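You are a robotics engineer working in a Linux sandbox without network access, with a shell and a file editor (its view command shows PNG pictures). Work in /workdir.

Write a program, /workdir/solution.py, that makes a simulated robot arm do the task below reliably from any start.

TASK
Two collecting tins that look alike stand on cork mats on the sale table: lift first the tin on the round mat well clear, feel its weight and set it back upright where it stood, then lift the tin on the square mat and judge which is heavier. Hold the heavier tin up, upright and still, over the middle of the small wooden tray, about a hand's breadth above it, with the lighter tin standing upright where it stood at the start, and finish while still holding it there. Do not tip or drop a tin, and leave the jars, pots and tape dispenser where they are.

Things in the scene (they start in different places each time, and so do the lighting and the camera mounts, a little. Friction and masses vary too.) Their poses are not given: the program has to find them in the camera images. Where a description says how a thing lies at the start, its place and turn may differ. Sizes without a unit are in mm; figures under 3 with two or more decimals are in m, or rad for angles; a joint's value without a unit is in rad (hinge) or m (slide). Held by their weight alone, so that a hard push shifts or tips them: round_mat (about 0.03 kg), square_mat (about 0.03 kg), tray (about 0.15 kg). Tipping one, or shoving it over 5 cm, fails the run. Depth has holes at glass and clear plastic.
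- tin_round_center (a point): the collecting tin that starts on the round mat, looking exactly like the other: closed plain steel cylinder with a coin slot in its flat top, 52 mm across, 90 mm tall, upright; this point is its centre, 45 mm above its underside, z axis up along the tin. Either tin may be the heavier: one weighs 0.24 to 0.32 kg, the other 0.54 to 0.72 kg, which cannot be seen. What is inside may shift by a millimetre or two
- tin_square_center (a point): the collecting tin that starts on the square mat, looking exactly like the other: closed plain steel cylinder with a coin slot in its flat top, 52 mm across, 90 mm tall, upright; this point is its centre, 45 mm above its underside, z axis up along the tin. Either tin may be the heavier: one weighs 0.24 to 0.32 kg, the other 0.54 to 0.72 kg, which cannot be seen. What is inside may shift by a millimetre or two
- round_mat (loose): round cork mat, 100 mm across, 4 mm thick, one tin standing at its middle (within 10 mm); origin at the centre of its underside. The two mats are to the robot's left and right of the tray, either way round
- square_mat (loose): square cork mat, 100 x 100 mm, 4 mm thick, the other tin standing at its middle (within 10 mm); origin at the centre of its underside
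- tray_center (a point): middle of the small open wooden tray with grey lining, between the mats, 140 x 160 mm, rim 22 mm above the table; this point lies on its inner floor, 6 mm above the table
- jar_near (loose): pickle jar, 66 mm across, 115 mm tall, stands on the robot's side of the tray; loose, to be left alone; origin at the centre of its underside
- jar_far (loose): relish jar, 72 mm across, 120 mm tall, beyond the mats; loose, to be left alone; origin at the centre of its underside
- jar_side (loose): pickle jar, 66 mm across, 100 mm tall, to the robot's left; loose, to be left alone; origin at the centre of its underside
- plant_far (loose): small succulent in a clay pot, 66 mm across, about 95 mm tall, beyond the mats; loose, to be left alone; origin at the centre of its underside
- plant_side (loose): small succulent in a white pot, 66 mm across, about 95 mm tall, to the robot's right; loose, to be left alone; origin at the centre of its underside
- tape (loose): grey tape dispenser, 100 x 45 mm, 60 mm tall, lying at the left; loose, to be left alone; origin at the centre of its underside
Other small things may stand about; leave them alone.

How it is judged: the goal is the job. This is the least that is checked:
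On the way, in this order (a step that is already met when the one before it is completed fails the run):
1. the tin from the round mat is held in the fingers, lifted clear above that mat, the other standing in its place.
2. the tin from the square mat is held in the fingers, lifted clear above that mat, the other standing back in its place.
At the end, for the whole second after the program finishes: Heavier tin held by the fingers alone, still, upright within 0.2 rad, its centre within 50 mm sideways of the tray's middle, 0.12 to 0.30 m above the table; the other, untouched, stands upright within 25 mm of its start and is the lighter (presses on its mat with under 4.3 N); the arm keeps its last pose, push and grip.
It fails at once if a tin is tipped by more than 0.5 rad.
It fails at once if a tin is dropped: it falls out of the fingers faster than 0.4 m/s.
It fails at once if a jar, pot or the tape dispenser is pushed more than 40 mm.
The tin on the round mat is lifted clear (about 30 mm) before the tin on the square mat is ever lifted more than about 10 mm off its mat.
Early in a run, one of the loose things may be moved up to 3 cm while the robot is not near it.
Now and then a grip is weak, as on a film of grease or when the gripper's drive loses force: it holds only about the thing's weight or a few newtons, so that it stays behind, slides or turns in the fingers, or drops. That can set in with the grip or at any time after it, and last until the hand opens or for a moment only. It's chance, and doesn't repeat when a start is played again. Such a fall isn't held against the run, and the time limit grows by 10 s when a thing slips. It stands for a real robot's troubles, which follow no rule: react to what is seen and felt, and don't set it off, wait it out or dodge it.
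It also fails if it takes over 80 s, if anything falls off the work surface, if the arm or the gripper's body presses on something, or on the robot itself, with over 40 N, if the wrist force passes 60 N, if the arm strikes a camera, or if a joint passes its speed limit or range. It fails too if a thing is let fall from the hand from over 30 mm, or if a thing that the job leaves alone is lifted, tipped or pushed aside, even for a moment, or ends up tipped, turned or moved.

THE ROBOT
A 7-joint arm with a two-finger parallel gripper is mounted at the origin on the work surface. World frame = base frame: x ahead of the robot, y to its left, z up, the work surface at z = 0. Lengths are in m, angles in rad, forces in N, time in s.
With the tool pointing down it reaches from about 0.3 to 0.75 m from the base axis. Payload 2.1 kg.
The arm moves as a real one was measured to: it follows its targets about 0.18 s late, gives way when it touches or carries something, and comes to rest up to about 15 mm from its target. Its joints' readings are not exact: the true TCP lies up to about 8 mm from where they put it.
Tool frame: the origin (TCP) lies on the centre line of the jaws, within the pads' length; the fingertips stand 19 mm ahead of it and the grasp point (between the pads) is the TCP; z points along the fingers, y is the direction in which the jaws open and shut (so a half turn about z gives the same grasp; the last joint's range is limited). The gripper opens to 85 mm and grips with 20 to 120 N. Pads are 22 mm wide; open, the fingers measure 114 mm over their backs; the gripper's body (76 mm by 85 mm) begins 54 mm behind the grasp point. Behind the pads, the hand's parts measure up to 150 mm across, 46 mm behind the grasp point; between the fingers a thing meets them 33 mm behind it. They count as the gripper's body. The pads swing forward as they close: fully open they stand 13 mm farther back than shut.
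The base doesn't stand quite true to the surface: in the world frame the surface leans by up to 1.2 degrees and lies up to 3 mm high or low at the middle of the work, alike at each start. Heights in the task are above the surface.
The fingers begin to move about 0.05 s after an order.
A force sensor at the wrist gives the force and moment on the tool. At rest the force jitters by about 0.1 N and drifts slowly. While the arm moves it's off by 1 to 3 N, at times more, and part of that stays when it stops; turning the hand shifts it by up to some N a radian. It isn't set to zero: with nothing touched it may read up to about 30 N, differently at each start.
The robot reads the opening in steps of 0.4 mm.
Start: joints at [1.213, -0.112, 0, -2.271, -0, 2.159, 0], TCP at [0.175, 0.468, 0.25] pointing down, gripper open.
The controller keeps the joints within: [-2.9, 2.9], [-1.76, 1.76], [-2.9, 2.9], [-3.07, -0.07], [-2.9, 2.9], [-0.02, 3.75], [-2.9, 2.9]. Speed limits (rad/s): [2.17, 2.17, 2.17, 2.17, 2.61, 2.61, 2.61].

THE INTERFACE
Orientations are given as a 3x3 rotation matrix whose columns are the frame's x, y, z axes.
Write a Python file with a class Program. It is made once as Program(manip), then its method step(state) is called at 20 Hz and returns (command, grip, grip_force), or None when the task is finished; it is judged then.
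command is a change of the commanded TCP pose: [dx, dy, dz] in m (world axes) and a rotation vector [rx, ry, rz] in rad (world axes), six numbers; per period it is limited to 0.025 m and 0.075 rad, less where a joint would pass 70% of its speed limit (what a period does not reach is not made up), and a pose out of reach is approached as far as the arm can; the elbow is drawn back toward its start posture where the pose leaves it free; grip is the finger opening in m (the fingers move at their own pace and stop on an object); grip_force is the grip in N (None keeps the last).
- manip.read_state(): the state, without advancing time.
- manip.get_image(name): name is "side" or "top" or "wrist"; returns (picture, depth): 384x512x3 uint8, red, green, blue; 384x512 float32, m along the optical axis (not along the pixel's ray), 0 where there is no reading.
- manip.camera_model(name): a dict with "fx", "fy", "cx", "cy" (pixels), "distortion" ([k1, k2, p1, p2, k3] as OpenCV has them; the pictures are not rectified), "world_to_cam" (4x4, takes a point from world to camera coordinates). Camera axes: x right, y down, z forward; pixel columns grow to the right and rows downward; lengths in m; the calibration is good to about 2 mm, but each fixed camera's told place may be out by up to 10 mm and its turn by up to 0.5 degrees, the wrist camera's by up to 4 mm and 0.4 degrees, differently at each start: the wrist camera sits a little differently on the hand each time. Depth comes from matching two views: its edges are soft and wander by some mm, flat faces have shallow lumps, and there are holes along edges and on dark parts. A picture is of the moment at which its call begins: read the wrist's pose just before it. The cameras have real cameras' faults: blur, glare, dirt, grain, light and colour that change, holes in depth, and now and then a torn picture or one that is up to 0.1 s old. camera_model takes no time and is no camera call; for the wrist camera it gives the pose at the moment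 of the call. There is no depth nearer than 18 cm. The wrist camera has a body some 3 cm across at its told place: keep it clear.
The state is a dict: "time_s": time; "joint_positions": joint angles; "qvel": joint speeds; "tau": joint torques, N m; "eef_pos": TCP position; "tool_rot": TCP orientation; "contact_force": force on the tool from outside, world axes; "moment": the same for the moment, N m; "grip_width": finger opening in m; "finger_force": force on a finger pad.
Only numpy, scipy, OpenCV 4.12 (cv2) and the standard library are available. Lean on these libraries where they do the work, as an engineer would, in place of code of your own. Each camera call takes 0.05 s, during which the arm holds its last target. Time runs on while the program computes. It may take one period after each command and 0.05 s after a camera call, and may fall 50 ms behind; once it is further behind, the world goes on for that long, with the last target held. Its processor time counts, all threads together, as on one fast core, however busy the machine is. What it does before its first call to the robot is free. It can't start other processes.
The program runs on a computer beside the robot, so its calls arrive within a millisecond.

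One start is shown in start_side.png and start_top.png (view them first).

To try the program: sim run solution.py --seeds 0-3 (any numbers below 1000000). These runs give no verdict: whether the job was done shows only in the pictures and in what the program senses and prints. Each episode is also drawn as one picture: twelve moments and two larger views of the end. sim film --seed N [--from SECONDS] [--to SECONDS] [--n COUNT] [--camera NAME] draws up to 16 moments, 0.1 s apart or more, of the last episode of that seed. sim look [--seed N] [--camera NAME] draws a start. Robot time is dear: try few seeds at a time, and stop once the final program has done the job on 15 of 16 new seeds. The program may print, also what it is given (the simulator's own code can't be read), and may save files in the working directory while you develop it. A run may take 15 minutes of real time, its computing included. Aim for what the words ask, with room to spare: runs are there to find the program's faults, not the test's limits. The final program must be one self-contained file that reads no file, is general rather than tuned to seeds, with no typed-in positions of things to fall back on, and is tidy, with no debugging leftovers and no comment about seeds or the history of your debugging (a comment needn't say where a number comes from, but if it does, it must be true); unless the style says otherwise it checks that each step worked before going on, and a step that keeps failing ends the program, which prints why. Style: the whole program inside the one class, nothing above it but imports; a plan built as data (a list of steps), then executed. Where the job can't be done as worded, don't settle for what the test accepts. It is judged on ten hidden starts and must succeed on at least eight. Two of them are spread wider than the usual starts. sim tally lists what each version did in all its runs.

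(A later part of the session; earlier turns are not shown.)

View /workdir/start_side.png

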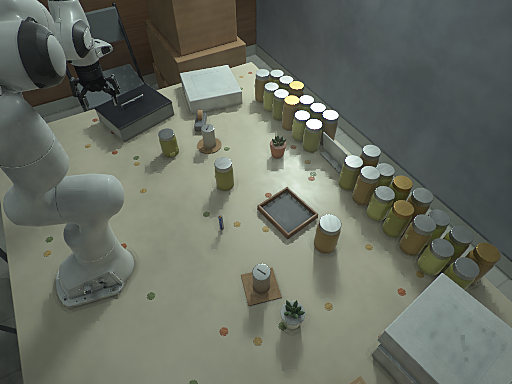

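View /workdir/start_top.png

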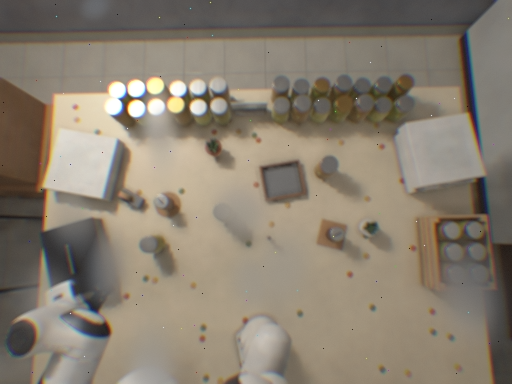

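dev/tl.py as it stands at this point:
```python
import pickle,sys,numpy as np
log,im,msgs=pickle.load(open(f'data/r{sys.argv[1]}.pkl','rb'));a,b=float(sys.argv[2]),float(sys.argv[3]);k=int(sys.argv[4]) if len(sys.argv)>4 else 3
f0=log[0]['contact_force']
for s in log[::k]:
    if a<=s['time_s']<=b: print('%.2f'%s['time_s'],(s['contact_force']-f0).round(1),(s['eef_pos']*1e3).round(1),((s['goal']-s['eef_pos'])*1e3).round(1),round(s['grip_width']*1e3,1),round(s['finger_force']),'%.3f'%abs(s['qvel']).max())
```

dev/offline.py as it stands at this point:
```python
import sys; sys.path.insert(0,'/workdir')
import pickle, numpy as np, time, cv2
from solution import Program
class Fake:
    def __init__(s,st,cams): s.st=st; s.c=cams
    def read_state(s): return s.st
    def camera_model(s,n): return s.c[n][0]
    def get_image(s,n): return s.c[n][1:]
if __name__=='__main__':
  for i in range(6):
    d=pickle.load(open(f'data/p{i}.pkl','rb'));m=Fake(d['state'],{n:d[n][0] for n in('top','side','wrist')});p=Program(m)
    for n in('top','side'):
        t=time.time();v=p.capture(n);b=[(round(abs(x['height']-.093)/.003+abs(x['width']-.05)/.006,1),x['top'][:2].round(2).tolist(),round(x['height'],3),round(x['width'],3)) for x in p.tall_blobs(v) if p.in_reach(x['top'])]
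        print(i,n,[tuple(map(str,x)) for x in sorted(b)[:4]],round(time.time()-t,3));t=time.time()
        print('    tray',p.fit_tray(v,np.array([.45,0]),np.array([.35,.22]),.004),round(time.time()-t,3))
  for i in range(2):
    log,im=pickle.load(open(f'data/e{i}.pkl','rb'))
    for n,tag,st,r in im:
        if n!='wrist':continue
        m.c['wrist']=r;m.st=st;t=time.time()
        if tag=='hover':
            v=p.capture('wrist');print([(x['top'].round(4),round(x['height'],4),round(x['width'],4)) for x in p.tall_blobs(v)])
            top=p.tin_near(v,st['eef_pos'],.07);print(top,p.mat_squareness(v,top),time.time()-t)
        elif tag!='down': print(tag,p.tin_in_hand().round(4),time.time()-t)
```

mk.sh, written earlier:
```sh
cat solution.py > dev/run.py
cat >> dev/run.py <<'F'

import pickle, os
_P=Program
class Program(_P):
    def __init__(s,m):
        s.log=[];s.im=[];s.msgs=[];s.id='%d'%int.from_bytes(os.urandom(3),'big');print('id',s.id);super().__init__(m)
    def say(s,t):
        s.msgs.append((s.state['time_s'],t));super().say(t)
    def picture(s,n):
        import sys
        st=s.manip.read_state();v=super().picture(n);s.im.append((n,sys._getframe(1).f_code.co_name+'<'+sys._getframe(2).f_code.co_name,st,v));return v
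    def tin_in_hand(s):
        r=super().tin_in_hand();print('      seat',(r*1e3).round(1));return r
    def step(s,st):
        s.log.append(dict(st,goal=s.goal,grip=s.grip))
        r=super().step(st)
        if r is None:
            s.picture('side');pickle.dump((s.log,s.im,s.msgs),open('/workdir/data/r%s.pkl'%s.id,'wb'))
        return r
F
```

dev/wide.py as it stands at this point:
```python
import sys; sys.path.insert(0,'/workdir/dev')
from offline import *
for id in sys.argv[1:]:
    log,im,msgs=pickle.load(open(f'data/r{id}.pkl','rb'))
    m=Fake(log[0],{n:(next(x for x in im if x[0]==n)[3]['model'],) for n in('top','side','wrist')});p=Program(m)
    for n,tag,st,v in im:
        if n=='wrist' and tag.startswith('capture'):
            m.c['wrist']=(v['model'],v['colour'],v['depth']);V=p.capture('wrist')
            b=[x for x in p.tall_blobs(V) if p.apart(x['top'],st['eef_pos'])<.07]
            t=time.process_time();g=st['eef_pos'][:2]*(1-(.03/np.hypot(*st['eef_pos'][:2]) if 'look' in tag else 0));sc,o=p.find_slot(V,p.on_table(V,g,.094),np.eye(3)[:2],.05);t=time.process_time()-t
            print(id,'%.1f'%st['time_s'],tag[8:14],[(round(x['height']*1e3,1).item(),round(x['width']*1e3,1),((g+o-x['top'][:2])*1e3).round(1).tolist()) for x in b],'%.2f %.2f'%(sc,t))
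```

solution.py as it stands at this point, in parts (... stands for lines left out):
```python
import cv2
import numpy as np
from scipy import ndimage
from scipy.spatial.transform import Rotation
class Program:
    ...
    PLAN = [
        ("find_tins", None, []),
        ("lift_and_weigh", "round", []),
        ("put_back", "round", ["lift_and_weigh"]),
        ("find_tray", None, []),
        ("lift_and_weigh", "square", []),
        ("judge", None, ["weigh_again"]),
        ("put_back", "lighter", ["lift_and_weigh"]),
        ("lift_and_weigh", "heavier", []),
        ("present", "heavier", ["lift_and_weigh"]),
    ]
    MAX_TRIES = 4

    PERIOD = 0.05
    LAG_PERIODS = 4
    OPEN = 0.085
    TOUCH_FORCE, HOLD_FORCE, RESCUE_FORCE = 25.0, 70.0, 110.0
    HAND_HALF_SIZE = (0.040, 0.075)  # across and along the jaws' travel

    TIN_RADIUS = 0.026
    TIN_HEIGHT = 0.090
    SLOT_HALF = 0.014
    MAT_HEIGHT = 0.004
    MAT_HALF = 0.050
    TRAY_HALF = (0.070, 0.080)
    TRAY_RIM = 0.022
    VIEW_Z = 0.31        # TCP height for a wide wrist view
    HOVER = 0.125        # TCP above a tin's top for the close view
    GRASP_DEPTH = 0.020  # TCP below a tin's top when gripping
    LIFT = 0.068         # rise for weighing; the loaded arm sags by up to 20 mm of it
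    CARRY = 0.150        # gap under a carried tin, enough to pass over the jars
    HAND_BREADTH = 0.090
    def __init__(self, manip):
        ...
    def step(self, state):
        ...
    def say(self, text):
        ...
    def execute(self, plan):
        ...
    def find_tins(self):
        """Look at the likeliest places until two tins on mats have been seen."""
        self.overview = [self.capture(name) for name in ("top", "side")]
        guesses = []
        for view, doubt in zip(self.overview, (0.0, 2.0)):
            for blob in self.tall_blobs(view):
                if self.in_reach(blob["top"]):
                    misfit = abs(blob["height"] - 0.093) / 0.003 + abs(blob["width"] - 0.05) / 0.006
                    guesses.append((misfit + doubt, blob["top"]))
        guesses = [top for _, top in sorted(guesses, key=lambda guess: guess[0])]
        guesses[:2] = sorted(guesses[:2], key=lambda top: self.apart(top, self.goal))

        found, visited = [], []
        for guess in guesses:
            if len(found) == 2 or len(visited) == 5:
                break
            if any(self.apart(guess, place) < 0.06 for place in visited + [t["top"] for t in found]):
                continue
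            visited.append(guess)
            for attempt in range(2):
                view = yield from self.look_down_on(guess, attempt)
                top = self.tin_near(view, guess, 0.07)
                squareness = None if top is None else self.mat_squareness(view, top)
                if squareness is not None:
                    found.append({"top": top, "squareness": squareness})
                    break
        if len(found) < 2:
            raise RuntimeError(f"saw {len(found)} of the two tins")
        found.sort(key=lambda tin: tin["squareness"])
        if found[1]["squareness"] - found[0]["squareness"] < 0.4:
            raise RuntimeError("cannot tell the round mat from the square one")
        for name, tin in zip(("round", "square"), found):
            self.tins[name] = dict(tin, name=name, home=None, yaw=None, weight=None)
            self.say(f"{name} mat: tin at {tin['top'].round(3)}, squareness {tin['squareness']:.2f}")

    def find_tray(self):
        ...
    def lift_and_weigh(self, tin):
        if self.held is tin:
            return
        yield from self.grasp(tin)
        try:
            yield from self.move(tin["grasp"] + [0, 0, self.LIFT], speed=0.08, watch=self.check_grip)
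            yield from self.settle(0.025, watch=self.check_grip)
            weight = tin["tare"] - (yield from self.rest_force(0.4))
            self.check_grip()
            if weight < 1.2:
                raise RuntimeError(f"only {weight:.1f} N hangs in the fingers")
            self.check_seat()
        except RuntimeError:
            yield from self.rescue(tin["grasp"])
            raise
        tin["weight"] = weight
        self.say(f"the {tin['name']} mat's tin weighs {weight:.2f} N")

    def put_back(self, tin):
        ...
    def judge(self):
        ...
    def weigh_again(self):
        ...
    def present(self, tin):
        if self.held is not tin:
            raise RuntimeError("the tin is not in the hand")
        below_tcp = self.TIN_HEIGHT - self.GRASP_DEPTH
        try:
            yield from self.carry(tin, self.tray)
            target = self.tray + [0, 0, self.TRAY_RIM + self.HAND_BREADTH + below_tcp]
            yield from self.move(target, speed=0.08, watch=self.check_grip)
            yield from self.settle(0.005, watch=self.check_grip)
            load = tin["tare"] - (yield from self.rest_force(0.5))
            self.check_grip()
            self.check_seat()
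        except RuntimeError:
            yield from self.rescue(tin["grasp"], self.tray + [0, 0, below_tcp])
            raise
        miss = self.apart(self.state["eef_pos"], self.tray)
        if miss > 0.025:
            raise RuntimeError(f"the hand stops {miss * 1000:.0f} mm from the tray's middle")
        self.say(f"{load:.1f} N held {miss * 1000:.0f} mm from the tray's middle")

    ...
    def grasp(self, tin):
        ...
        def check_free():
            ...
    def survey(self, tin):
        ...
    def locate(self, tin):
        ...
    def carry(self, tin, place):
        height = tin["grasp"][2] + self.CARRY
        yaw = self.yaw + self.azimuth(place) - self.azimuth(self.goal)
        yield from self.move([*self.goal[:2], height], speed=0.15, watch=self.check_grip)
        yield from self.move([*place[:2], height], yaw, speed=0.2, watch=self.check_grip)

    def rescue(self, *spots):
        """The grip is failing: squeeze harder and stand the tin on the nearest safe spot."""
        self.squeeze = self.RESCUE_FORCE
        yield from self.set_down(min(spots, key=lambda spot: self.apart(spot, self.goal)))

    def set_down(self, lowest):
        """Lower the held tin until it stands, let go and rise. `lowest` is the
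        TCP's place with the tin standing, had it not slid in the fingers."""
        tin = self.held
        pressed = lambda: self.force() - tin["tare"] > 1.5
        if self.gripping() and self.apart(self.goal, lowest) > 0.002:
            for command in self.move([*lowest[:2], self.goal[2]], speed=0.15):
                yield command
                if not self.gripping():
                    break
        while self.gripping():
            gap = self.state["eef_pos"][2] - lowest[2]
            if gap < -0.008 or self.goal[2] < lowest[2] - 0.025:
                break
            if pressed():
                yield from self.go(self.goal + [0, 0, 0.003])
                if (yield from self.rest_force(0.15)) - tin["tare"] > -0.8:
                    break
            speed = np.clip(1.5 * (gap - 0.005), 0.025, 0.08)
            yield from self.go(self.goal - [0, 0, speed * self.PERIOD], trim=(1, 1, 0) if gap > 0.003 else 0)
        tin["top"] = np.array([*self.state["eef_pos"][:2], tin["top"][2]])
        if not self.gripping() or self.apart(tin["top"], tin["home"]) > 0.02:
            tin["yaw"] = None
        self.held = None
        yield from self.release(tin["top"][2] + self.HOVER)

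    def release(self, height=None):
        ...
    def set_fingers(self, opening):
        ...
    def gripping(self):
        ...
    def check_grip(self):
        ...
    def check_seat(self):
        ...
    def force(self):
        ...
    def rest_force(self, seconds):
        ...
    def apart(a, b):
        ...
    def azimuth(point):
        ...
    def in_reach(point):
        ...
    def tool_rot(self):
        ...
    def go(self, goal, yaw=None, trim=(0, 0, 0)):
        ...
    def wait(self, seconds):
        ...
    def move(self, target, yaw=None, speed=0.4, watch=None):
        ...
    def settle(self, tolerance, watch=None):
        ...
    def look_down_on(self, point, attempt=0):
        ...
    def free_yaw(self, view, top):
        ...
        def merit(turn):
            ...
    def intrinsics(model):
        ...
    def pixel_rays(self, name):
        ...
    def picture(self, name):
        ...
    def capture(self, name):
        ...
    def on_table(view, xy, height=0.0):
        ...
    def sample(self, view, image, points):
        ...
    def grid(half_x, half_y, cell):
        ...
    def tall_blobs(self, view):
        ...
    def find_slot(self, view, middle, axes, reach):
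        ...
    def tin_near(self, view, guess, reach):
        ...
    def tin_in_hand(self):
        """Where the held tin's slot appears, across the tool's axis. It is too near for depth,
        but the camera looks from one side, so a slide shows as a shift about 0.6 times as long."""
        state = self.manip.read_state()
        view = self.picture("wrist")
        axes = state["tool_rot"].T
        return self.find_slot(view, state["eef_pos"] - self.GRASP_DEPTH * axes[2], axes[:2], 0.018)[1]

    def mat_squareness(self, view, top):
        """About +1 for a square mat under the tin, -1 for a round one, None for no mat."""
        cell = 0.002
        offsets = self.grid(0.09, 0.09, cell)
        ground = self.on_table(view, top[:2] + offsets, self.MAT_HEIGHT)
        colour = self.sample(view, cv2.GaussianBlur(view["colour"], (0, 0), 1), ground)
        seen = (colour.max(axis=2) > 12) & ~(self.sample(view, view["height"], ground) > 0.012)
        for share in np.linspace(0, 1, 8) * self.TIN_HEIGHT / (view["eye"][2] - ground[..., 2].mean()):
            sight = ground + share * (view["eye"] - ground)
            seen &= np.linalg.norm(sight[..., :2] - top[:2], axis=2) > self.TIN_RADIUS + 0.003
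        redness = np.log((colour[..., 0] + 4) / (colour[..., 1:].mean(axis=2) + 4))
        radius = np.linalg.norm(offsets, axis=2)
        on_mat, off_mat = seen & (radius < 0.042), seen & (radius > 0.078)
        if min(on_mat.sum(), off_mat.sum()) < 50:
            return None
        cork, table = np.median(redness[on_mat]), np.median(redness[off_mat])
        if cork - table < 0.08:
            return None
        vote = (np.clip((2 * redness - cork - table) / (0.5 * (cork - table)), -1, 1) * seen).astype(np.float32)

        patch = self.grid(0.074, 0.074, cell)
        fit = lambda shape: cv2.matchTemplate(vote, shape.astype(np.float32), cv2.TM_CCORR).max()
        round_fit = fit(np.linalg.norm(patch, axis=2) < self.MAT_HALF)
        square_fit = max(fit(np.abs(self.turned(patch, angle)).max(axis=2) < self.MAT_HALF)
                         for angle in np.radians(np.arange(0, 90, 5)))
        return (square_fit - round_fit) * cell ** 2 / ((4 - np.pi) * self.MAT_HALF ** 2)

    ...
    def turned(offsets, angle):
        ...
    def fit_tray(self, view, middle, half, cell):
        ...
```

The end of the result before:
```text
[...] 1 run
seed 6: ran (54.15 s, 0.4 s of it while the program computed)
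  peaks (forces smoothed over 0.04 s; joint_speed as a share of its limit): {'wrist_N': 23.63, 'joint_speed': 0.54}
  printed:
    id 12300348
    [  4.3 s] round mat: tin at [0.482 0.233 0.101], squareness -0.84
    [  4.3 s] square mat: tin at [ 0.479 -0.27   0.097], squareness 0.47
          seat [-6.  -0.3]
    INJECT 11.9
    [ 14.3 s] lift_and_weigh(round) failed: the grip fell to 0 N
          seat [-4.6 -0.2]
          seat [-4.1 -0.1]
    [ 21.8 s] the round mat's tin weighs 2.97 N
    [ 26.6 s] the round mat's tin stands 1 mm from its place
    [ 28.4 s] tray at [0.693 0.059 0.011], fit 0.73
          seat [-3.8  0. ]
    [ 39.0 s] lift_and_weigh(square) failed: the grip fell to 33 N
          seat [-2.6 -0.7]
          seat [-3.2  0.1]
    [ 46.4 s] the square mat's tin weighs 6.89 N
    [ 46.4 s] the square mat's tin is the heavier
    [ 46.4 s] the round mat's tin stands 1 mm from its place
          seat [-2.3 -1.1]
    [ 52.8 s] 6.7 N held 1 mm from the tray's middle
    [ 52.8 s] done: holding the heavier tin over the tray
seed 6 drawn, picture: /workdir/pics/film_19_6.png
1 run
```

```bash
cd /workdir; python3 dev/tl.py 5234297 14.4 16.3 1;echo; python3 dev/tl.py 5234297 36.3 38 1; echo; python3 dev/tl.py 12300348 34.3 37.5 1; echo; python3 dev/tl.py 12300348 11.8 13 1; python3 dev/wide.py 5234297 | head -8; python3 dev/wide.py 1776452 | head -3
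```

View /workdir/pics/film_18_9.png

```text
14.41 [-6.2 -2.  17.9] [ 496.9 -158.    77.2] [-1.2 -0.3 -1.9] 52.0 25 0.042
14.46 [-1.8 -2.2 -2.2] [ 497.3 -158.    77.8] [-1.6 -0.3 -2.4] 51.6 27 0.020
14.51 [-2.4 -1.6 -0.5] [ 497.1 -158.    77.5] [-1.4 -0.3 -2.2] 51.6 27 0.022
14.56 [-1.8 -2.  -1.9] [ 497.3 -158.1   77.9] [-1.6 -0.1 -2.6] 50.9 73 0.022
14.61 [-2.2 -2.1  0.7] [ 497.4 -158.1   77.8] [-1.6 -0.1 -2.5] 50.1 55 0.028
14.66 [-2.7 -2.1 -0.8] [ 497.4 -158.2   77.9] [-1.7 -0.1 -2.5] 50.5 42 0.020
14.71 [-2.8 -2.3 -0.4] [ 497.3 -158.2   77.7] [-1.5 -0.1 -2.3] 51.6 8 0.019
14.76 [-2.6 -2.5 -0.3] [ 497.2 -158.4   77.6] [-1.5  0.1 -2.3] 51.6 6 0.021
14.81 [-2.8 -2.4 -0.1] [ 497.1 -158.6   77.6] [-1.4  0.3 -2.3] 51.6 5 0.022
14.91 [-2.6 -2.3 -0.1] [ 497.  -158.9   77.6] [-1.3  0.6 -2.2] 51.6 5 0.017
14.96 [-2.7 -2.3 -0.2] [ 497.  -158.9   77.6] [-1.3  0.7 -3.4] 51.6 5 0.014
15.01 [-2.7 -2.3 -0.1] [ 497.  -159.    77.6] [-1.3  0.7 -4.7] 51.6 5 0.013
15.06 [-2.7 -2.3 -0. ] [ 497.  -159.    77.6] [-1.3  0.7 -5.9] 51.6 5 0.015
15.11 [-2.8 -2.4  0.5] [ 497.1 -159.    77.5] [-1.4  0.7 -7.1] 51.6 5 0.017
15.16 [-2.8 -2.6  0.7] [ 497.2 -159.1   77.4] [-1.5  0.8 -8.2] 51.6 5 0.020
15.21 [-3.1 -2.6  0.9] [ 497.2 -159.2   77. ] [-1.5  0.9 -9.1] 51.6 5 0.025
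15.26 [-3.2 -2.6  0.7] [ 497.2 -159.3   76.3] [-1.4  1.  -9.7] 51.6 5 0.035
15.31 [-3.  -2.4  0.5] [ 497.1 -159.4   75.4] [ -1.4   1.1 -10. ] 51.6 6 0.047
15.36 [-2.9 -2.4  0.4] [ 497.  -159.3   74.3] [ -1.3   1.1 -10.1] 51.6 5 0.055
15.41 [-3.2 -2.5  0.5] [ 497.  -159.2   73. ] [ -1.3   1.  -10.1] 51.6 5 0.059
15.46 [-3.2 -2.6  0.2] [ 496.9 -159.2   71.6] [ -1.2   0.9 -10. ] 51.6 5 0.063
15.51 [-3.3 -2.5  0.3] [ 496.9 -159.1   70.2] [-1.1  0.8 -9.7] 51.6 3 0.066
15.56 [-3.1 -2.4  0.3] [ 496.8 -159.    68.7] [-1.1  0.7 -9.5] 51.6 2 0.069
15.61 [-2.9 -1.2  0.6] [ 496.7 -158.9   67.1] [-1.   0.6 -9.2] 50.9 4 0.067
15.66 [-3.5 -2.2  4.3] [ 497.1 -158.8   66.9] [-1.4  0.6 -9. ] 50.5 26 0.022
15.71 [-2.9 -1.8  0.2] [ 497.  -158.5   66.2] [-1.3  0.3 -8.2] 56.4 0 0.043
15.76 [-3.2 -1.9  0.4] [ 496.9 -158.2   65. ] [-1.1 -0.1 -7.1] 63.3 0 0.054
15.81 [-3.  -1.9  0.1] [ 496.8 -157.8   63.8] [-1.1 -0.4 -5.8] 70.6 0 0.050
15.86 [-2.8 -1.7 -0. ] [ 496.7 -157.5   62.7] [-1.  -0.7 -4.8] 77.2 0 0.041
15.91 [-2.9 -1.8  0.1] [ 496.6 -157.3   61.9] [-0.9 -0.9 -4. ] 83.8 0 0.030
15.96 [-2.7 -1.7 -0.1] [ 496.6 -157.2   61.4] [-0.9 -1.  -3.5] 84.9 0 0.016
16.01 [-2.9 -1.8 -0.1] [ 496.6 -157.2   61.1] [-0.9 -1.1 -3.2] 84.9 0 0.011
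16.06 [-3.  -1.8  0. ] [ 496.6 -157.2   61.1] [-0.9 -1.  -3.1] 84.9 0 0.011
16.11 [-2.9 -1.8 -0. ] [ 496.6 -157.2   61.1] [-0.9 -1.  -3.1] 84.9 0 0.011
16.16 [-2.9 -1.8  0.1] [ 496.6 -157.3   61.1] [-0.9 -1.  -3. ] 84.9 0 0.011
16.21 [-2.9 -1.8  0.1] [ 496.6 -157.3   61.1] [-0.9 -1.  -2.3] 84.9 0 0.012
16.26 [-2.9 -1.8  0. ] [ 496.6 -157.3   61.1] [-0.9 -0.9 -0.7] 84.9 0 0.011

36.33 [-0.9 -1.2 -0.2] [435.9 304.7  79.8] [-1.2 -0.5 -1.4] 58.6 0 0.024
36.38 [-2.7 -1.   7.2] [435.8 305.   79.9] [-1.2 -0.8 -1.5] 51.2 15 0.032
36.42 [-1.1 -2.   2. ] [435.8 305.6  80.1] [-1.2 -1.4 -1.7] 50.9 26 0.036
36.48 [-1.9 -1.3  2.7] [435.9 305.4  80.1] [-1.3 -1.2 -1.6] 50.9 26 0.023
36.52 [-1.9 -1.2  2.8] [436.  305.5  80.4] [-1.4 -1.3 -1.9] 50.1 73 0.021
36.58 [-1.4 -1.2 -0.4] [435.9 305.6  80.3] [-1.3 -1.4 -1.9] 50.1 73 0.024
36.62 [-1.6 -0.6 -1.3] [435.8 305.5  80.2] [-1.2 -1.3 -1.7] 50.9 24 0.021
36.67 [-1.7 -0.4 -0.7] [435.6 305.5  80. ] [-1.  -1.3 -1.5] 51.6 5 0.022
36.73 [-1.7 -0.2 -0.2] [435.4 305.8  80. ] [-0.8 -1.6 -1.5] 51.6 3 0.026
36.77 [-1.5 -0.3 -0.1] [435.2 306.1  80. ] [-0.5 -1.9 -1.5] 51.6 3 0.026
36.88 [-1.3 -0.7  0.2] [435.  306.3  79.9] [-0.4 -2.1 -1.4] 51.6 3 0.017
36.92 [-1.4 -0.4 -0. ] [435.1 306.2  79.9] [-0.4 -2.  -2.6] 51.6 3 0.013
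36.98 [-1.5 -0.4  0. ] [435.1 306.2  79.9] [-0.5 -2.  -3.9] 51.6 3 0.013
37.02 [-1.5 -0.2  0.1] [435.1 306.2  79.9] [-0.5 -2.  -5.1] 51.6 3 0.015
37.08 [-1.6 -0.3  0.3] [435.1 306.2  79.9] [-0.5 -2.  -6.3] 51.6 3 0.017
37.12 [-1.7 -0.3  0.4] [435.1 306.2  79.7] [-0.5 -2.  -7.4] 51.6 3 0.019
37.17 [-1.7 -0.3  0.5] [435.2 306.2  79.4] [-0.6 -2.  -8.3] 51.6 3 0.032
37.23 [-1.7 -0.3  0.4] [435.2 306.3  78.7] [-0.6 -2.1 -8.9] 51.6 3 0.045
37.27 [-1.5 -0.   0.4] [435.2 306.3  77.8] [-0.6 -2.1 -9.2] 51.6 3 0.052
37.33 [-1.5 -0.1  0.6] [435.2 306.3  76.7] [-0.5 -2.1 -9.4] 51.6 3 0.057
37.38 [-1.5 -0.3  0.5] [435.1 306.2  75.4] [-0.5 -2.  -9.3] 51.6 3 0.060
37.42 [-1.6 -0.3  0.2] [435.1 306.2  74. ] [-0.4 -2.  -9.2] 51.6 2 0.064
37.48 [-1.4 -0.3  0. ] [435.  306.2  72.5] [-0.4 -2.  -8.9] 51.6 2 0.066
37.52 [-1.5 -0.5 -0. ] [435.  306.2  71. ] [-0.3 -1.9 -8.7] 51.6 2 0.067
37.58 [-0.9 -1.4  0.1] [435.  306.   69.5] [-0.3 -1.8 -8.5] 50.9 4 0.065
37.62 [-1.6  0.2  2.7] [435.5 306.   69.4] [-0.9 -1.8 -8.3] 50.5 28 0.052
37.67 [-0.9 -1.1  0.3] [435.6 305.7  68.6] [-1.  -1.5 -7.6] 56.4 0 0.040
37.73 [-0.9 -1.  -0.2] [435.8 305.1  67.6] [-1.2 -0.9 -6.5] 63.3 0 0.049
37.77 [-1.  -1.3 -0.2] [436.  304.5  66.4] [-1.4 -0.3 -5.4] 70.6 0 0.046
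37.83 [-0.6 -1.6 -0.3] [436.1 304.1  65.4] [-1.5  0.2 -4.4] 77.2 0 0.038
37.88 [-0.9 -1.4  0. ] [436.2 303.7  64.7] [-1.6  0.5 -3.6] 83.8 0 0.026
37.92 [-0.8 -1.4 -0.2] [436.3 303.5  64.2] [-1.6  0.7 -3.1] 84.9 0 0.015
37.98 [-0.6 -1.5 -0.1] [436.3 303.4  63.9] [-1.7  0.8 -2.9] 84.9 0 0.011

34.30 [ 1.6 -4.8 -0. ] [ 480.2 -268.3   80.7] [-0.8  0.4 -4.4] 84.9 0 0.023
34.35 [ 1.6 -4.8 -0.1] [ 480.3 -268.3   80.7] [-0.9  0.4 -4.4] 84.9 0 0.022
34.40 [ 1.7 -4.7  0. ] [ 480.4 -268.3   80.7] [-0.9  0.4 -4.4] 84.9 0 0.023
34.45 [ 1.6 -4.7  0.1] [ 480.5 -268.2   80.6] [-1.   0.4 -4.3] 84.9 0 0.021
34.50 [ 1.5 -4.9  0. ] [ 480.5 -268.2   80.5] [-1.1  0.4 -4.1] 84.9 0 0.022
34.55 [ 1.6 -4.7  0.1] [ 480.6 -268.2   80.2] [-1.1  0.3 -3.8] 84.9 0 0.021
34.60 [ 1.5 -4.8  0. ] [ 480.6 -268.2   79.8] [-1.2  0.3 -3.4] 84.9 0 0.020
34.65 [ 1.4 -4.6  0.1] [ 480.6 -268.2   79.2] [-1.2  0.3 -2.9] 84.9 0 0.023
34.70 [ 1.6 -4.6  0.1] [ 480.6 -268.2   78.7] [-1.2  0.3 -2.3] 84.9 0 0.025
34.75 [ 1.4 -4.7 -0. ] [ 480.6 -268.2   78.1] [-1.1  0.3 -1.8] 84.9 0 0.024
34.80 [ 1.3 -4.9 -0.3] [ 480.6 -268.2   77.5] [-1.1  0.3 -1.2] 84.9 0 0.023
34.85 [ 1.2 -4.8 -0.2] [ 480.6 -268.2   77. ] [-1.1  0.3 -0.7] 84.9 0 0.020
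34.90 [ 1.3 -4.8 -0.2] [ 480.5 -268.2   76.6] [-1.1  0.3 -0.3] 84.9 0 0.018
34.95 [ 1.2 -4.8 -0.2] [ 480.5 -268.2   76.3] [-1.1  0.3  0. ] 84.9 0 0.017
35.00 [ 1.2 -4.8 -0.2] [ 480.5 -268.1   76.2] [-1.1  0.3  0.2] 84.9 0 0.017
35.05 [ 1.3 -4.9 -0.1] [ 480.5 -268.1   76.1] [-1.1  0.2  0.3] 84.9 0 0.017
35.10 [ 1.3 -4.9  0. ] [ 480.6 -268.1   76.1] [-1.1  0.2  0.3] 84.9 0 0.017
35.15 [ 1.3 -4.8 -0. ] [ 480.6 -268.    76.1] [-1.2  0.2  0.3] 84.9 0 0.016
35.20 [ 1.2 -4.9 -0.1] [ 480.6 -268.    76.1] [-1.2  0.1  0.3] 84.9 0 0.016
35.25 [ 1.3 -4.9 -0.1] [ 480.7 -268.    76.1] [-1.2  0.1  0.3] 84.9 0 0.016
35.30 [ 1.3 -4.7 -0.1] [ 480.7 -267.9   76.1] [-1.2  0.1  0.3] 84.9 0 0.015
35.35 [ 1.3 -4.8 -0.1] [ 480.7 -267.9   76.1] [-1.2  0.1  0.3] 84.9 0 0.014
35.40 [ 1.2 -4.8 -0.2] [ 480.7 -267.9   76.1] [-1.3  0.   0.3] 79.4 0 0.014
35.45 [ 1.4 -4.7 -0.1] [ 480.7 -267.9   76.1] [-1.3  0.   0.3] 72.8 0 0.014
35.50 [ 1.3 -4.7 -0.2] [ 480.8 -267.9   76.1] [-1.3 -0.   0.3] 65.9 0 0.014
35.55 [ 1.3 -4.8 -0.2] [ 480.8 -267.8   76. ] [-1.3 -0.   0.3] 58.6 0 0.014
35.60 [-2.3 -5.2 12.7] [ 481.6 -267.2   76.5] [-2.1 -0.7 -0.1] 51.6 26 0.043
35.65 [ 1.7 -6.2  1.4] [ 482.  -267.1   76.7] [-2.5 -0.8 -0.3] 51.6 28 0.028
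35.70 [ 1.1 -4.4  0.9] [ 482.  -267.2   76.7] [-2.5 -0.6 -0.3] 51.6 28 0.016
35.75 [ 3.  -5.5  1.6] [ 482.2 -267.3   77. ] [-2.7 -0.6 -0.6] 50.9 74 0.035
35.80 [ 1.7 -4.8  0.4] [ 482.3 -267.4   77. ] [-2.9 -0.5 -0.6] 50.9 74 0.012
35.85 [ 1.8 -4.8  0.6] [ 482.3 -267.4   77. ] [-2.9 -0.5 -0.6] 50.9 74 0.012
35.90 [ 1.8 -4.6  0.8] [ 482.3 -267.4   77. ] [-2.8 -0.5 -0.6] 50.9 74 0.011
35.95 [ 1.8 -4.8  0.8] [ 482.3 -267.4   77. ] [-2.8 -0.4 -0.6] 50.9 74 0.011
36.00 [ 1.7 -4.7  0.9] [ 482.3 -267.4   77. ] [-2.8 -0.4 -0.6] 50.9 74 0.010
36.10 [ 1.7 -4.7  1.4] [ 482.3 -267.4   76.9] [-2.8 -0.4 -0.5] 50.1 58 0.010
36.15 [ 1.7 -4.7  1.2] [ 482.3 -267.5   76.9] [-2.8 -0.4 -0.1] 50.1 58 0.009
36.20 [ 1.8 -4.5  1.3] [ 482.3 -267.5   76.9] [-2.8 -0.4  1. ] 50.1 58 0.009
36.25 [ 1.8 -4.5  1.5] [ 482.2 -267.5   76.9] [-2.8 -0.4  2.9] 50.1 58 0.010
36.30 [ 1.7 -4.4  1.5] [ 482.2 -267.5   76.9] [-2.8 -0.4  5.6] 50.1 58 0.010
36.35 [ 2.3 -4.6  0.9] [ 482.2 -267.5   76.9] [-2.8 -0.4  9. ] 50.1 50 0.010
36.40 [ 2.4 -4.6 -0.7] [ 482.2 -267.5   76.9] [-2.8 -0.4 12.6] 50.1 47 0.010
36.45 [ 2.3 -4.4 -2.4] [ 482.3 -267.5   77. ] [-2.8 -0.3 16.3] 50.1 47 0.010
36.50 [ 2.2 -4.1 -4. ] [ 482.3 -267.6   77.1] [-2.8 -0.3 20. ] 50.1 47 0.010
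36.55 [ 1.8 -4.3 -4.6] [ 482.3 -267.7   77.4] [-2.9 -0.2 23.5] 50.1 46 0.017
36.60 [ 1.8 -4.1 -5.1] [ 482.2 -267.7   78. ] [-2.7 -0.2 26.6] 50.1 45 0.052
36.65 [ 2.3 -4.2 -4.8] [ 482.  -267.8   79.5] [-2.6 -0.1 29. ] 50.1 43 0.086
36.70 [ 2.2 -4.2 -4.5] [ 481.9 -267.8   81.7] [-2.4 -0.1 30.5] 50.1 41 0.120
36.75 [ 1.7 -4.1 -4.3] [ 481.8 -267.9   84.9] [-2.3 -0.  31.1] 50.1 38 0.152
36.80 [ 1.5 -4.2 -3.9] [ 481.6 -268.    88.7] [-2.2  0.1 31. ] 50.1 35 0.178
36.85 [ 1.8 -4.4 -3.4] [ 481.5 -268.    93.1] [-2.1  0.2 30.4] 50.1 33 0.196
36.90 [ 1.6 -4.2 -3.9] [ 481.3 -268.1   97.8] [-1.9  0.2 24.5] 49.8 43 0.201
36.95 [ 1.6 -3.6 -3.5] [ 481.1 -268.1  102.2] [-1.7  0.2 18.8] 49.4 46 0.179
37.00 [ 2.  -4.  -3.1] [ 481.  -268.1  105.9] [-1.5  0.3 13.6] 49.0 47 0.133
37.05 [ 1.8 -4.5 -2.8] [ 480.9 -268.2  108.4] [-1.5  0.4  9.3] 47.9 47 0.078
37.10 [ 1.8 -5.4  1.9] [ 481.8 -269.1  111.3] [-2.3  1.2  4.3] 42.5 0 0.151
37.15 [ 1.4 -5.4  1.5] [ 482.2 -269.9  114.1] [-2.7  2.   1.5] 34.4 0 0.076
37.20 [ 1.5 -5.   0.7] [ 481.9 -270.3  114.9] [-2.5  2.4  0.7] 40.6 0 0.019
37.25 [ 1.5 -5.1  0. ] [ 481.2 -270.4  114.5] [-1.7  2.5  1.1] 47.9 0 0.041
37.30 [ 1.5 -5.1 -0.1] [ 480.2 -270.1  113.7] [-0.7  2.3  1.9] 55.3 0 0.043
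37.35 [ 1.5 -5.  -0.3] [ 479.3 -269.8  113. ] [0.2 1.9 2.6] 62.6 0 0.035
37.40 [ 1.4 -4.9 -0.5] [ 478.6 -269.4  112.4] [0.8 1.6 3.2] 69.5 0 0.024
37.45 [ 1.5 -5.  -0.2] [ 478.3 -269.2  112.1] [1.2 1.3 3.6] 76.5 0 0.014
37.50 [ 1.4 -5.1 -0.1] [ 478.1 -269.   111.9] [1.4 1.1 3.8] 82.7 0 0.009

11.80 [ 1.6 -1.9 -3.2] [489.3 238.   83.7] [-1.9 -1.1 17.9] 50.5 73 0.016
11.85 [ 1.9 -1.8 -3.4] [489.6 237.9  84.5] [-2.3 -0.9 21. ] 50.5 73 0.043
11.90 [ 1.4 -1.9 -3.5] [490.  237.7  85.9] [-2.6 -0.8 23.3] 50.5 73 0.080
11.95 [ 1.7 -2.2 -3.8] [490.1 237.5  88.2] [-2.8 -0.5 24.8] 50.5 73 0.115
12.00 [ 1.3 -2.1 -0.9] [490.3 237.3  91.3] [-2.9 -0.4 25.5] 55.3 0 0.164
12.05 [ 1.2 -1.9 -0.7] [490.6 237.4  95.7] [-3.2 -0.5 19.8] 56.0 0 0.207
12.10 [ 1.3 -1.9  0.2] [490.8 237.7 100.7] [-3.4 -0.7 13.5] 56.0 0 0.214
12.15 [ 1.6 -1.7  0.7] [491.  238.  105.5] [-3.6 -1.   7.5] 56.0 0 0.185
12.20 [ 1.6 -1.8  1.1] [491.2 238.2 109.3] [-3.8 -1.2  2.2] 56.0 0 0.130
12.25 [ 2.1 -1.8 -1.3] [491.3 238.4 111.7] [-4.  -1.5 -1.9] 50.1 19 0.070
12.30 [ 2.4 -1.9  1.1] [491.3 238.6 112.8] [-3.9 -1.7 -4.9] 44.7 114 0.037
12.35 [ 3.9 -1.5 20. ] [493.9 239.3 116.3] [ -6.5  -2.3 -10.4] 39.5 9 0.265
12.40 [ 2.8 -1.2  4.3] [496.  240.  122.4] [ -8.7  -3.1 -16.6] 31.5 0 0.141
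12.45 [ 2.  -1.6  2.3] [494.6 239.3 122.6] [ -7.2  -2.4 -16.7] 37.3 0 0.093
12.50 [ 2.1 -1.7  0.6] [491.8 238.1 119.7] [ -4.4  -1.2 -13.9] 45.0 0 0.123
12.55 [ 1.4 -1.8  0. ] [488.6 236.7 116.1] [ -1.3   0.2 -10.3] 52.3 0 0.106
12.60 [ 1.5 -2.6 -0.5] [486.  235.6 112.9] [ 1.4  1.4 -7. ] 59.7 0 0.072
12.65 [ 1.3 -2.1 -0.4] [484.2 234.8 110.4] [ 3.2  2.2 -4.6] 67.0 0 0.047
12.70 [ 1.1 -1.9 -0.6] [483.2 234.3 108.9] [ 4.2  2.6 -3. ] 73.9 0 0.031
12.75 [ 1.4 -1.9 -0.4] [482.8 234.1 108.1] [ 4.6  2.8 -2.3] 80.5 0 0.015
12.80 [ 1.6 -1.9 -0.2] [482.8 234.  107.9] [ 4.6  2.9 -2.1] 84.9 0 0.005
12.85 [ 1.6 -1.9 -0. ] [482.8 234.  107.9] [ 4.6  2.9 -2.1] 84.9 0 0.004
12.90 [ 1.8 -1.7  0.1] [482.8 234.  107.9] [ 4.6  3.  -2.1] 84.9 0 0.005
12.95 [ 1.7 -1.8 -0.2] [482.8 234.  107.9] [ 4.6  3.  -2.1] 84.9 0 0.005
13.00 [ 1.7 -1.7 -0. ] [482.8 234.  107.9] [ 4.6  3.  -1.9] 84.9 0 0.005
5234297 1.9 look_d [(99.9, 62.0, [-30.8, -4.6])] 0.32 0.10
5234297 3.2 look_d [] 0.11 0.10
5234297 5.9 look_d [(92.8, 51.4, [0.0, 0.2])] 0.98 0.09
5234297 8.1 look_d [(92.8, 51.8, [-0.0, -0.0])] 1.04 0.06
5234297 10.2 look_d [(92.8, 51.6, [-0.2, 0.3])] 0.99 0.07
5234297 11.2 locate [(92.8, 53.0, [-0.2, -0.8])] 0.58 0.10
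5234297 11.4 locate [(92.8, 52.6, [-0.1, -0.6])] 0.57 0.11
5234297 18.5 locate [(92.8, 53.4, [-0.7, 0.3])] 0.54 0.11
1776452 1.9 look_d [(92.8, 51.8, [-0.0, -0.4])] 1.01 0.12
1776452 4.0 look_d [(92.9, 51.4, [-0.0, 0.8])] 0.98 0.11
1776452 4.8 look_d [(92.8, 51.5, [-0.1, 0.5])] 0.98 0.12
```

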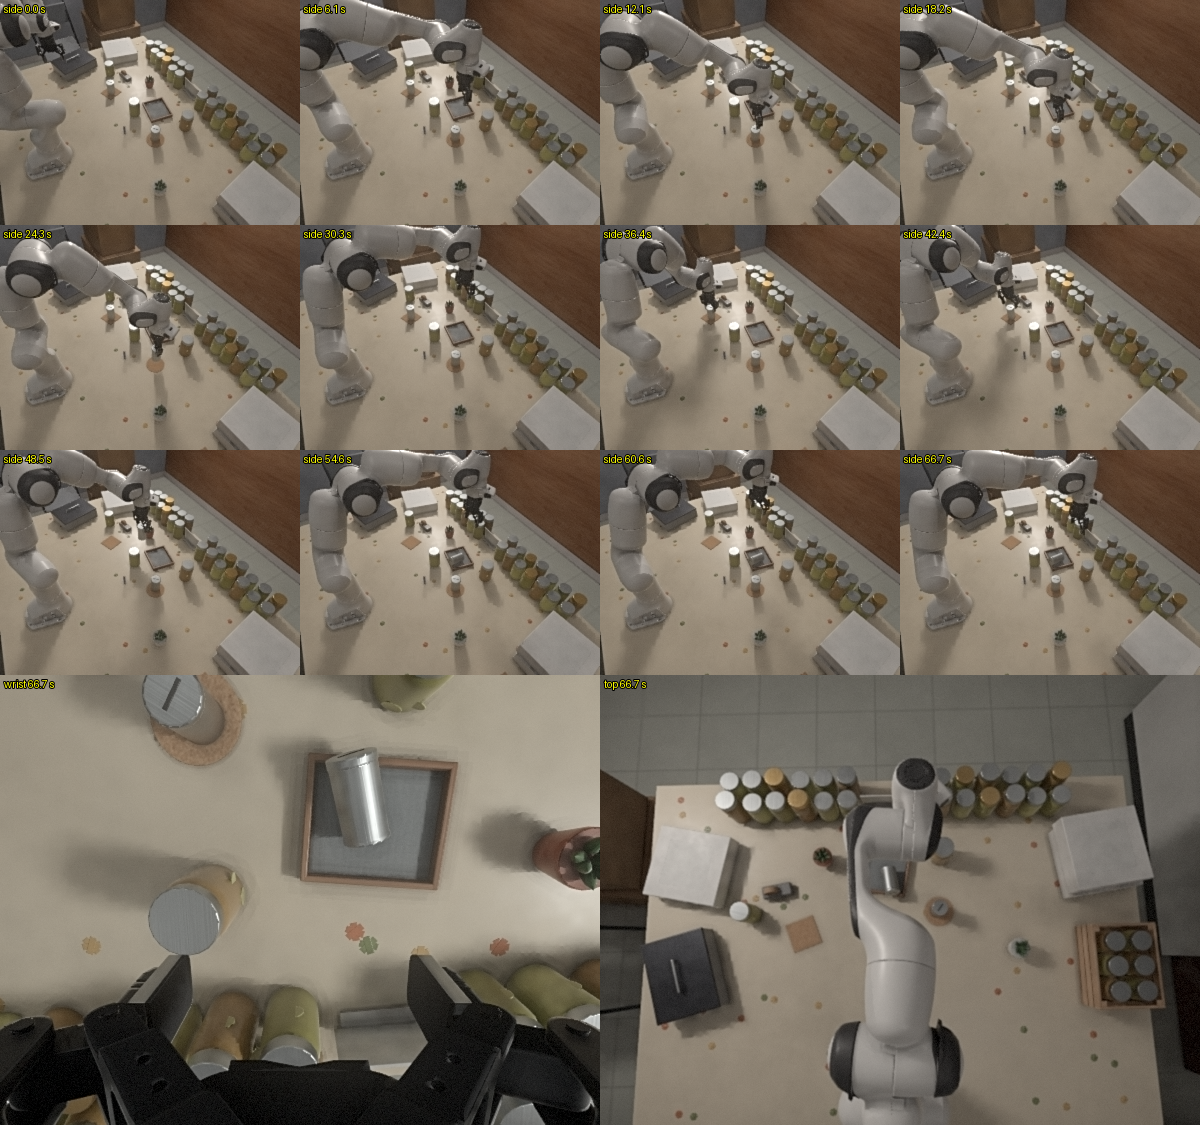

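```bash
cd /workdir; python3 - <<'E'
s=open('solution.py').read()
def between(a,b,new):
    global s
    i=s.index(a);j=s.index(b,i);s=s[:i]+new+s[j:]
def rep(a,b):
    global s
    assert a in s,a
    s=s.replace(a,b)
rep('TOUCH_FORCE, HOLD_FORCE, RESCUE_FORCE = 25.0, 70.0, 110.0','TOUCH_FORCE, HOLD_FORCE = 25.0, 70.0')
rep('''squeeze harder and stand the tin on the nearest safe spot."""
        self.squeeze = self.RESCUE_FORCE
''','''stand the tin on the nearest safe spot."""
''')
rep('''        pressed = lambda: self.force() - tin["tare"] > 1.5
''','')
between('''            if pressed():''','''        tin["top"] = np.array''','''            if gap < 0.002 or self.force() - tin["tare"] > 1.5:
                if tin["tare"] - (yield from self.rest_force(0.15)) < 0.8:
                    break  # the weight is off the fingers
                yield from self.go(self.goal - [0, 0, 0.003])
            else:
                speed = np.clip(1.8 * (gap - 0.005), 0.025, 0.08)
                yield from self.go(self.goal - [0, 0, speed * self.PERIOD], trim=(1, 1, 0))
''')
rep('''            yield from self.move(tin["grasp"] + [0, 0, self.LIFT], speed=0.08, watch=self.check_grip)
''','''            self.check_grip()
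            lift = self.move(tin["grasp"] + [0, 0, self.LIFT], speed=0.08, watch=self.check_grip)
            for count, command in enumerate(lift):
                yield command
                if count % 3 == 0 and self.state["eef_pos"][2] > tin["grasp"][2] + 0.004:
                    self.check_seat()
''')
rep('''            yield from self.move(target, speed=0.08, watch=self.check_grip)
            yield from self.settle(0.005, watch=self.check_grip)
            load = tin["tare"] - (yield from self.rest_force(0.5))
''','''            yield from self.move(target, speed=0.12, watch=self.check_grip)
            yield from self.settle(0.010, watch=self.check_grip)
            load = tin["tare"] - (yield from self.rest_force(0.3))
''')
rep('''height], speed=0.15, watch''','''height], speed=0.18, watch''')
rep('''yaw, speed=0.2, watch''','''yaw, speed=0.25, watch''')
rep('''    def mat_squareness(self, view, top):
        """About +1 for a square mat under the tin, -1 for a round one, None for no mat."""
        cell = 0.002
''','''    def cork_map(self, view, top, cell=0.002):
        """The table around a tin: +1 on cork, -1 beside it, 0 where hidden. None if there is no mat."""
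''')
rep('''        vote = (np.clip((2 * redness - cork - table) / (0.5 * (cork - table)), -1, 1) * seen).astype(np.float32)

''','''        return (np.clip((2 * redness - cork - table) / (0.5 * (cork - table)), -1, 1) * seen).astype(np.float32)

    def mat_squareness(self, view, top, cell=0.002):
        """About +1 for a square mat under the tin, -1 for a round one, None for no mat."""
        vote = self.cork_map(view, top, cell)
        if vote is None:
            return None
''')
rep('''                if self.in_reach(blob["top"]):
                    misfit = abs(blob["height"] - 0.093) / 0.003 + abs(blob["width"] - 0.05) / 0.006
''','''                misfit = abs(blob["height"] - 0.093) / 0.003 + abs(blob["width"] - 0.05) / 0.006
                if self.in_reach(blob["top"]) and misfit < 8:
                    misfit += 3.0 * (self.cork_map(view, blob["top"]) is None)
''')
rep('(0.0, 2.0)','(0.0, 1.0)')
open('solution.py','w').write(s)
E
cat > dev/rank.py <<'E'
import sys,glob; sys.path.insert(0,'/workdir/dev')
from offline import *
for f in sorted(glob.glob('data/r*.pkl')) if len(sys.argv)<2 else ['data/r%s.pkl'%a for a in sys.argv[1:]]:
    log,im,msgs=pickle.load(open(f,'rb'))
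    c={n:next((x[3]['model'],x[3]['colour'],x[3]['depth']) for x in im if x[0]==n) for n in('top','side','wrist')};p=Program(Fake(log[0],c))
    T=[np.array(m[1].split('[')[1].split(']')[0].split(),float) for m in msgs if 'squareness' in m[1]]
    o=''
    for n in('top','side'):
        v=p.capture(n);o+=' | '
        for b in p.tall_blobs(v):
            mf=abs(b['height']-.093)/.003+abs(b['width']-.05)/.006
            if p.in_reach(b['top']) and mf<8: o+=' %s%.1f%s'%('T' if any(p.apart(t,b['top'])<.05 for t in T) else 'x',mf,'-' if p.cork_map(v,b['top']) is None else 'M')
    print(f[6:-4],o)
E
python3 dev/rank.py; sh dev/mk.sh; sed -i '/def tin_in_hand(s):/,+1d' dev/run.py; sed -i '/def tin_in_hand(s):/,+1d' dev/mk.sh;  sim run dev/run.py --seeds 10-15
```

```text
10984481  |  T0.5M x6.9- x2.6- T2.0M x6.7- |  T2.7- x5.9- x2.1- T0.7M
12300348  |  x3.7- x7.9- T1.2M T1.4M x5.9- x7.1- |  x3.3- T0.6M T1.7M x6.2- x7.1-
14242614  |  x3.5- x6.6- x7.9- T0.5M T1.3M |  x2.4- x5.0- T2.1M T1.1M
14290348  |  x3.0- x7.7- T1.3M T1.1M x6.0- x6.2- |  x5.0- T0.5M T1.6M x5.8-
14878504  |  x2.6- x6.5- x7.3- T0.4M T1.8M x6.9- |  x3.9- x5.9- x7.9- T1.0M T1.5M x7.6-
15317536  |  x7.2- x3.7- T1.1- T0.6M x7.7- |  x7.7- x6.3- x6.5- T1.0M T1.1M x5.9-
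1776452  |  T1.8M x7.8- T0.6M x3.1- |  x6.7- T1.6M x5.2- T0.5M x2.4-
5234297  |  x5.4- T1.9M T0.9M x1.8- |  x6.1- T4.7M x5.3- T1.1M x4.9-
5794501  |  x5.4- T1.9M T0.9M x1.8- |  x6.1- T4.7M x5.3- T1.1M x4.9-
9355612  |  T1.9M T1.9M x2.8- x7.0- x6.6- |  T0.8M x6.8- T1.3M x3.2- x5.7-
9946646  |  x6.3- T1.8M x4.2- x7.5- T0.6M |  x6.2- T1.3M x4.2- x7.5- T0.9M
seed 10: ran (42.39 s, 0.29 s of it while the program computed)
  peaks (forces smoothed over 0.04 s; joint_speed as a share of its limit): {'wrist_N': 8.05, 'joint_speed': 0.59}
  printed:
    id 13247048
    [  4.3 s] round mat: tin at [0.391 0.191 0.095], squareness -0.83
    [  4.3 s] square mat: tin at [ 0.456 -0.348  0.092], squareness 0.66
    [ 13.4 s] the round mat's tin weighs 3.17 N
    [ 17.6 s] the round mat's tin stands 5 mm from its place
    [ 19.4 s] tray at [0.642 0.042 0.006], fit 0.66
    [ 29.4 s] lift_and_weigh(square) failed: the grip fell to 7 N
    [ 35.8 s] the square mat's tin weighs 6.75 N
    [ 35.8 s] the square mat's tin is the heavier
    [ 35.8 s] the round mat's tin stands 5 mm from its place
    [ 41.0 s] 6.7 N held 7 mm from the tray's middle
    [ 41.0 s] done: holding the heavier tin over the tray
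seed 11: ran (35.04 s, 0.49 s of it while the program computed)
  peaks (forces smoothed over 0.04 s; joint_speed as a share of its limit): {'wrist_N': 7.93, 'joint_speed': 0.63}
  printed:
    id 2141645
    [  4.3 s] round mat: tin at [0.455 0.164 0.095], squareness -0.84
    [  4.3 s] square mat: tin at [ 0.45  -0.324  0.091], squareness 0.55
    [ 13.5 s] the round mat's tin weighs 2.85 N
    [ 17.7 s] the round mat's tin stands 1 mm from its place
    [ 19.5 s] tray at [0.692 0.036 0.005], fit 0.78
    [ 28.5 s] the square mat's tin weighs 6.65 N
    [ 28.5 s] the square mat's tin is the heavier
    [ 28.5 s] the round mat's tin stands 1 mm from its place
    [ 33.6 s] 6.9 N held 7 mm from the tray's middle
    [ 33.6 s] done: holding the heavier tin over the tray
seed 12: ran (53.96 s, 0.41 s of it while the program computed)
  peaks (forces smoothed over 0.04 s; joint_speed as a share of its limit): {'wrist_N': 8.49, 'joint_speed': 0.63}
  printed:
    id 6010451
    [  4.7 s] round mat: tin at [ 0.379 -0.206  0.093], squareness -0.77
    [  4.7 s] square mat: tin at [0.531 0.378 0.101], squareness 0.76
    [ 12.3 s] the round mat's tin weighs 6.16 N
    [ 16.7 s] the round mat's tin stands 4 mm from its place
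    [ 18.6 s] tray at [ 0.663 -0.026  0.006], fit 0.75
    [ 28.2 s] lift_and_weigh(square) failed: the grip fell to 8 N
    [ 34.6 s] the square mat's tin weighs 2.80 N
    [ 34.6 s] the round mat's tin is the heavier
    [ 39.4 s] the square mat's tin stands 2 mm from its place
    [ 47.8 s] the round mat's tin weighs 6.05 N
    [ 52.6 s] 6.2 N held 7 mm from the tray's middle
    [ 52.6 s] done: holding the heavier tin over the tray
seed 13: ran (46.24 s, 0.34 s of it while the program computed)
  peaks (forces smoothed over 0.04 s; joint_speed as a share of its limit): {'wrist_N': 8.23, 'joint_speed': 0.48}
  printed:
    id 15377245
    [  4.3 s] round mat: tin at [ 0.462 -0.265  0.096], squareness -0.83
    [  4.3 s] square mat: tin at [0.502 0.254 0.101], squareness 0.72
    [ 11.9 s] the round mat's tin weighs 7.11 N
    [ 16.5 s] the round mat's tin stands 0 mm from its place
    [ 18.5 s] tray at [0.698 0.043 0.01 ], fit 0.75
    [ 27.3 s] the square mat's tin weighs 2.64 N
    [ 27.3 s] the round mat's tin is the heavier
    [ 31.5 s] the square mat's tin stands 3 mm from its place
    [ 39.8 s] the round mat's tin weighs 6.85 N
    [ 44.8 s] 6.9 N held 7 mm from the tray's middle
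    [ 44.8 s] done: holding the heavier tin over the tray
seed 14: ran (45.54 s, 0.44 s of it while the program computed)
  peaks (forces smoothed over 0.04 s; joint_speed as a share of its limit): {'wrist_N': 7.5, 'joint_speed': 0.4}
  printed:
    id 11541337
    [  4.4 s] round mat: tin at [ 0.511 -0.252  0.093], squareness -0.75
    [  4.4 s] square mat: tin at [0.47  0.282 0.097], squareness 0.84
    [ 12.3 s] the round mat's tin weighs 6.39 N
    [ 16.8 s] the round mat's tin stands 2 mm from its place
    [ 18.4 s] tray at [ 0.667 -0.076  0.004], fit 0.79
    [ 26.9 s] the square mat's tin weighs 2.66 N
    [ 26.9 s] the round mat's tin is the heavier
    [ 31.2 s] the square mat's tin stands 5 mm from its place
    [ 39.7 s] the round mat's tin weighs 5.99 N
    [ 44.1 s] 6.2 N held 6 mm from the tray's middle
    [ 44.1 s] done: holding the heavier tin over the tray
seed 15: ran (53.22 s, 0.12 s of it while the program computed)
  peaks (forces smoothed over 0.04 s; joint_speed as a share of its limit): {'wrist_N': 8.6, 'joint_speed': 0.53}
  printed:
    id 5718483
    [  4.5 s] round mat: tin at [0.569 0.387 0.106], squareness -0.76
    [  4.5 s] square mat: tin at [ 0.629 -0.183  0.102], squareness 0.76
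    [ 13.8 s] the round mat's tin weighs 2.99 N
    [ 18.1 s] the round mat's tin stands 7 mm from its place
    [ 19.9 s] tray at [0.737 0.119 0.015], fit 0.59
    [ 28.9 s] the square mat's tin weighs 6.89 N
    [ 28.9 s] the square mat's tin is the heavier
    [ 28.9 s] the round mat's tin stands 7 mm from its place
    [ 38.8 s] present(heavier) failed: the tin slid 7 mm in the fingers
    [ 48.4 s] the square mat's tin weighs 7.03 N
    [ 51.8 s] 7.3 N held 5 mm from the tray's middle
    [ 51.8 s] done: holding the heavier tin over the tray
seed 10 drawn, picture: /workdir/pics/film_25_10.png
seed 11 drawn, picture: /workdir/pics/film_25_11.png
seed 12 drawn, picture: /workdir/pics/film_25_12.png
seed 13 drawn, picture: /workdir/pics/film_25_13.png
seed 14 drawn, picture: /workdir/pics/film_25_14.png
seed 15 drawn, picture: /workdir/pics/film_25_15.png
6 run
```

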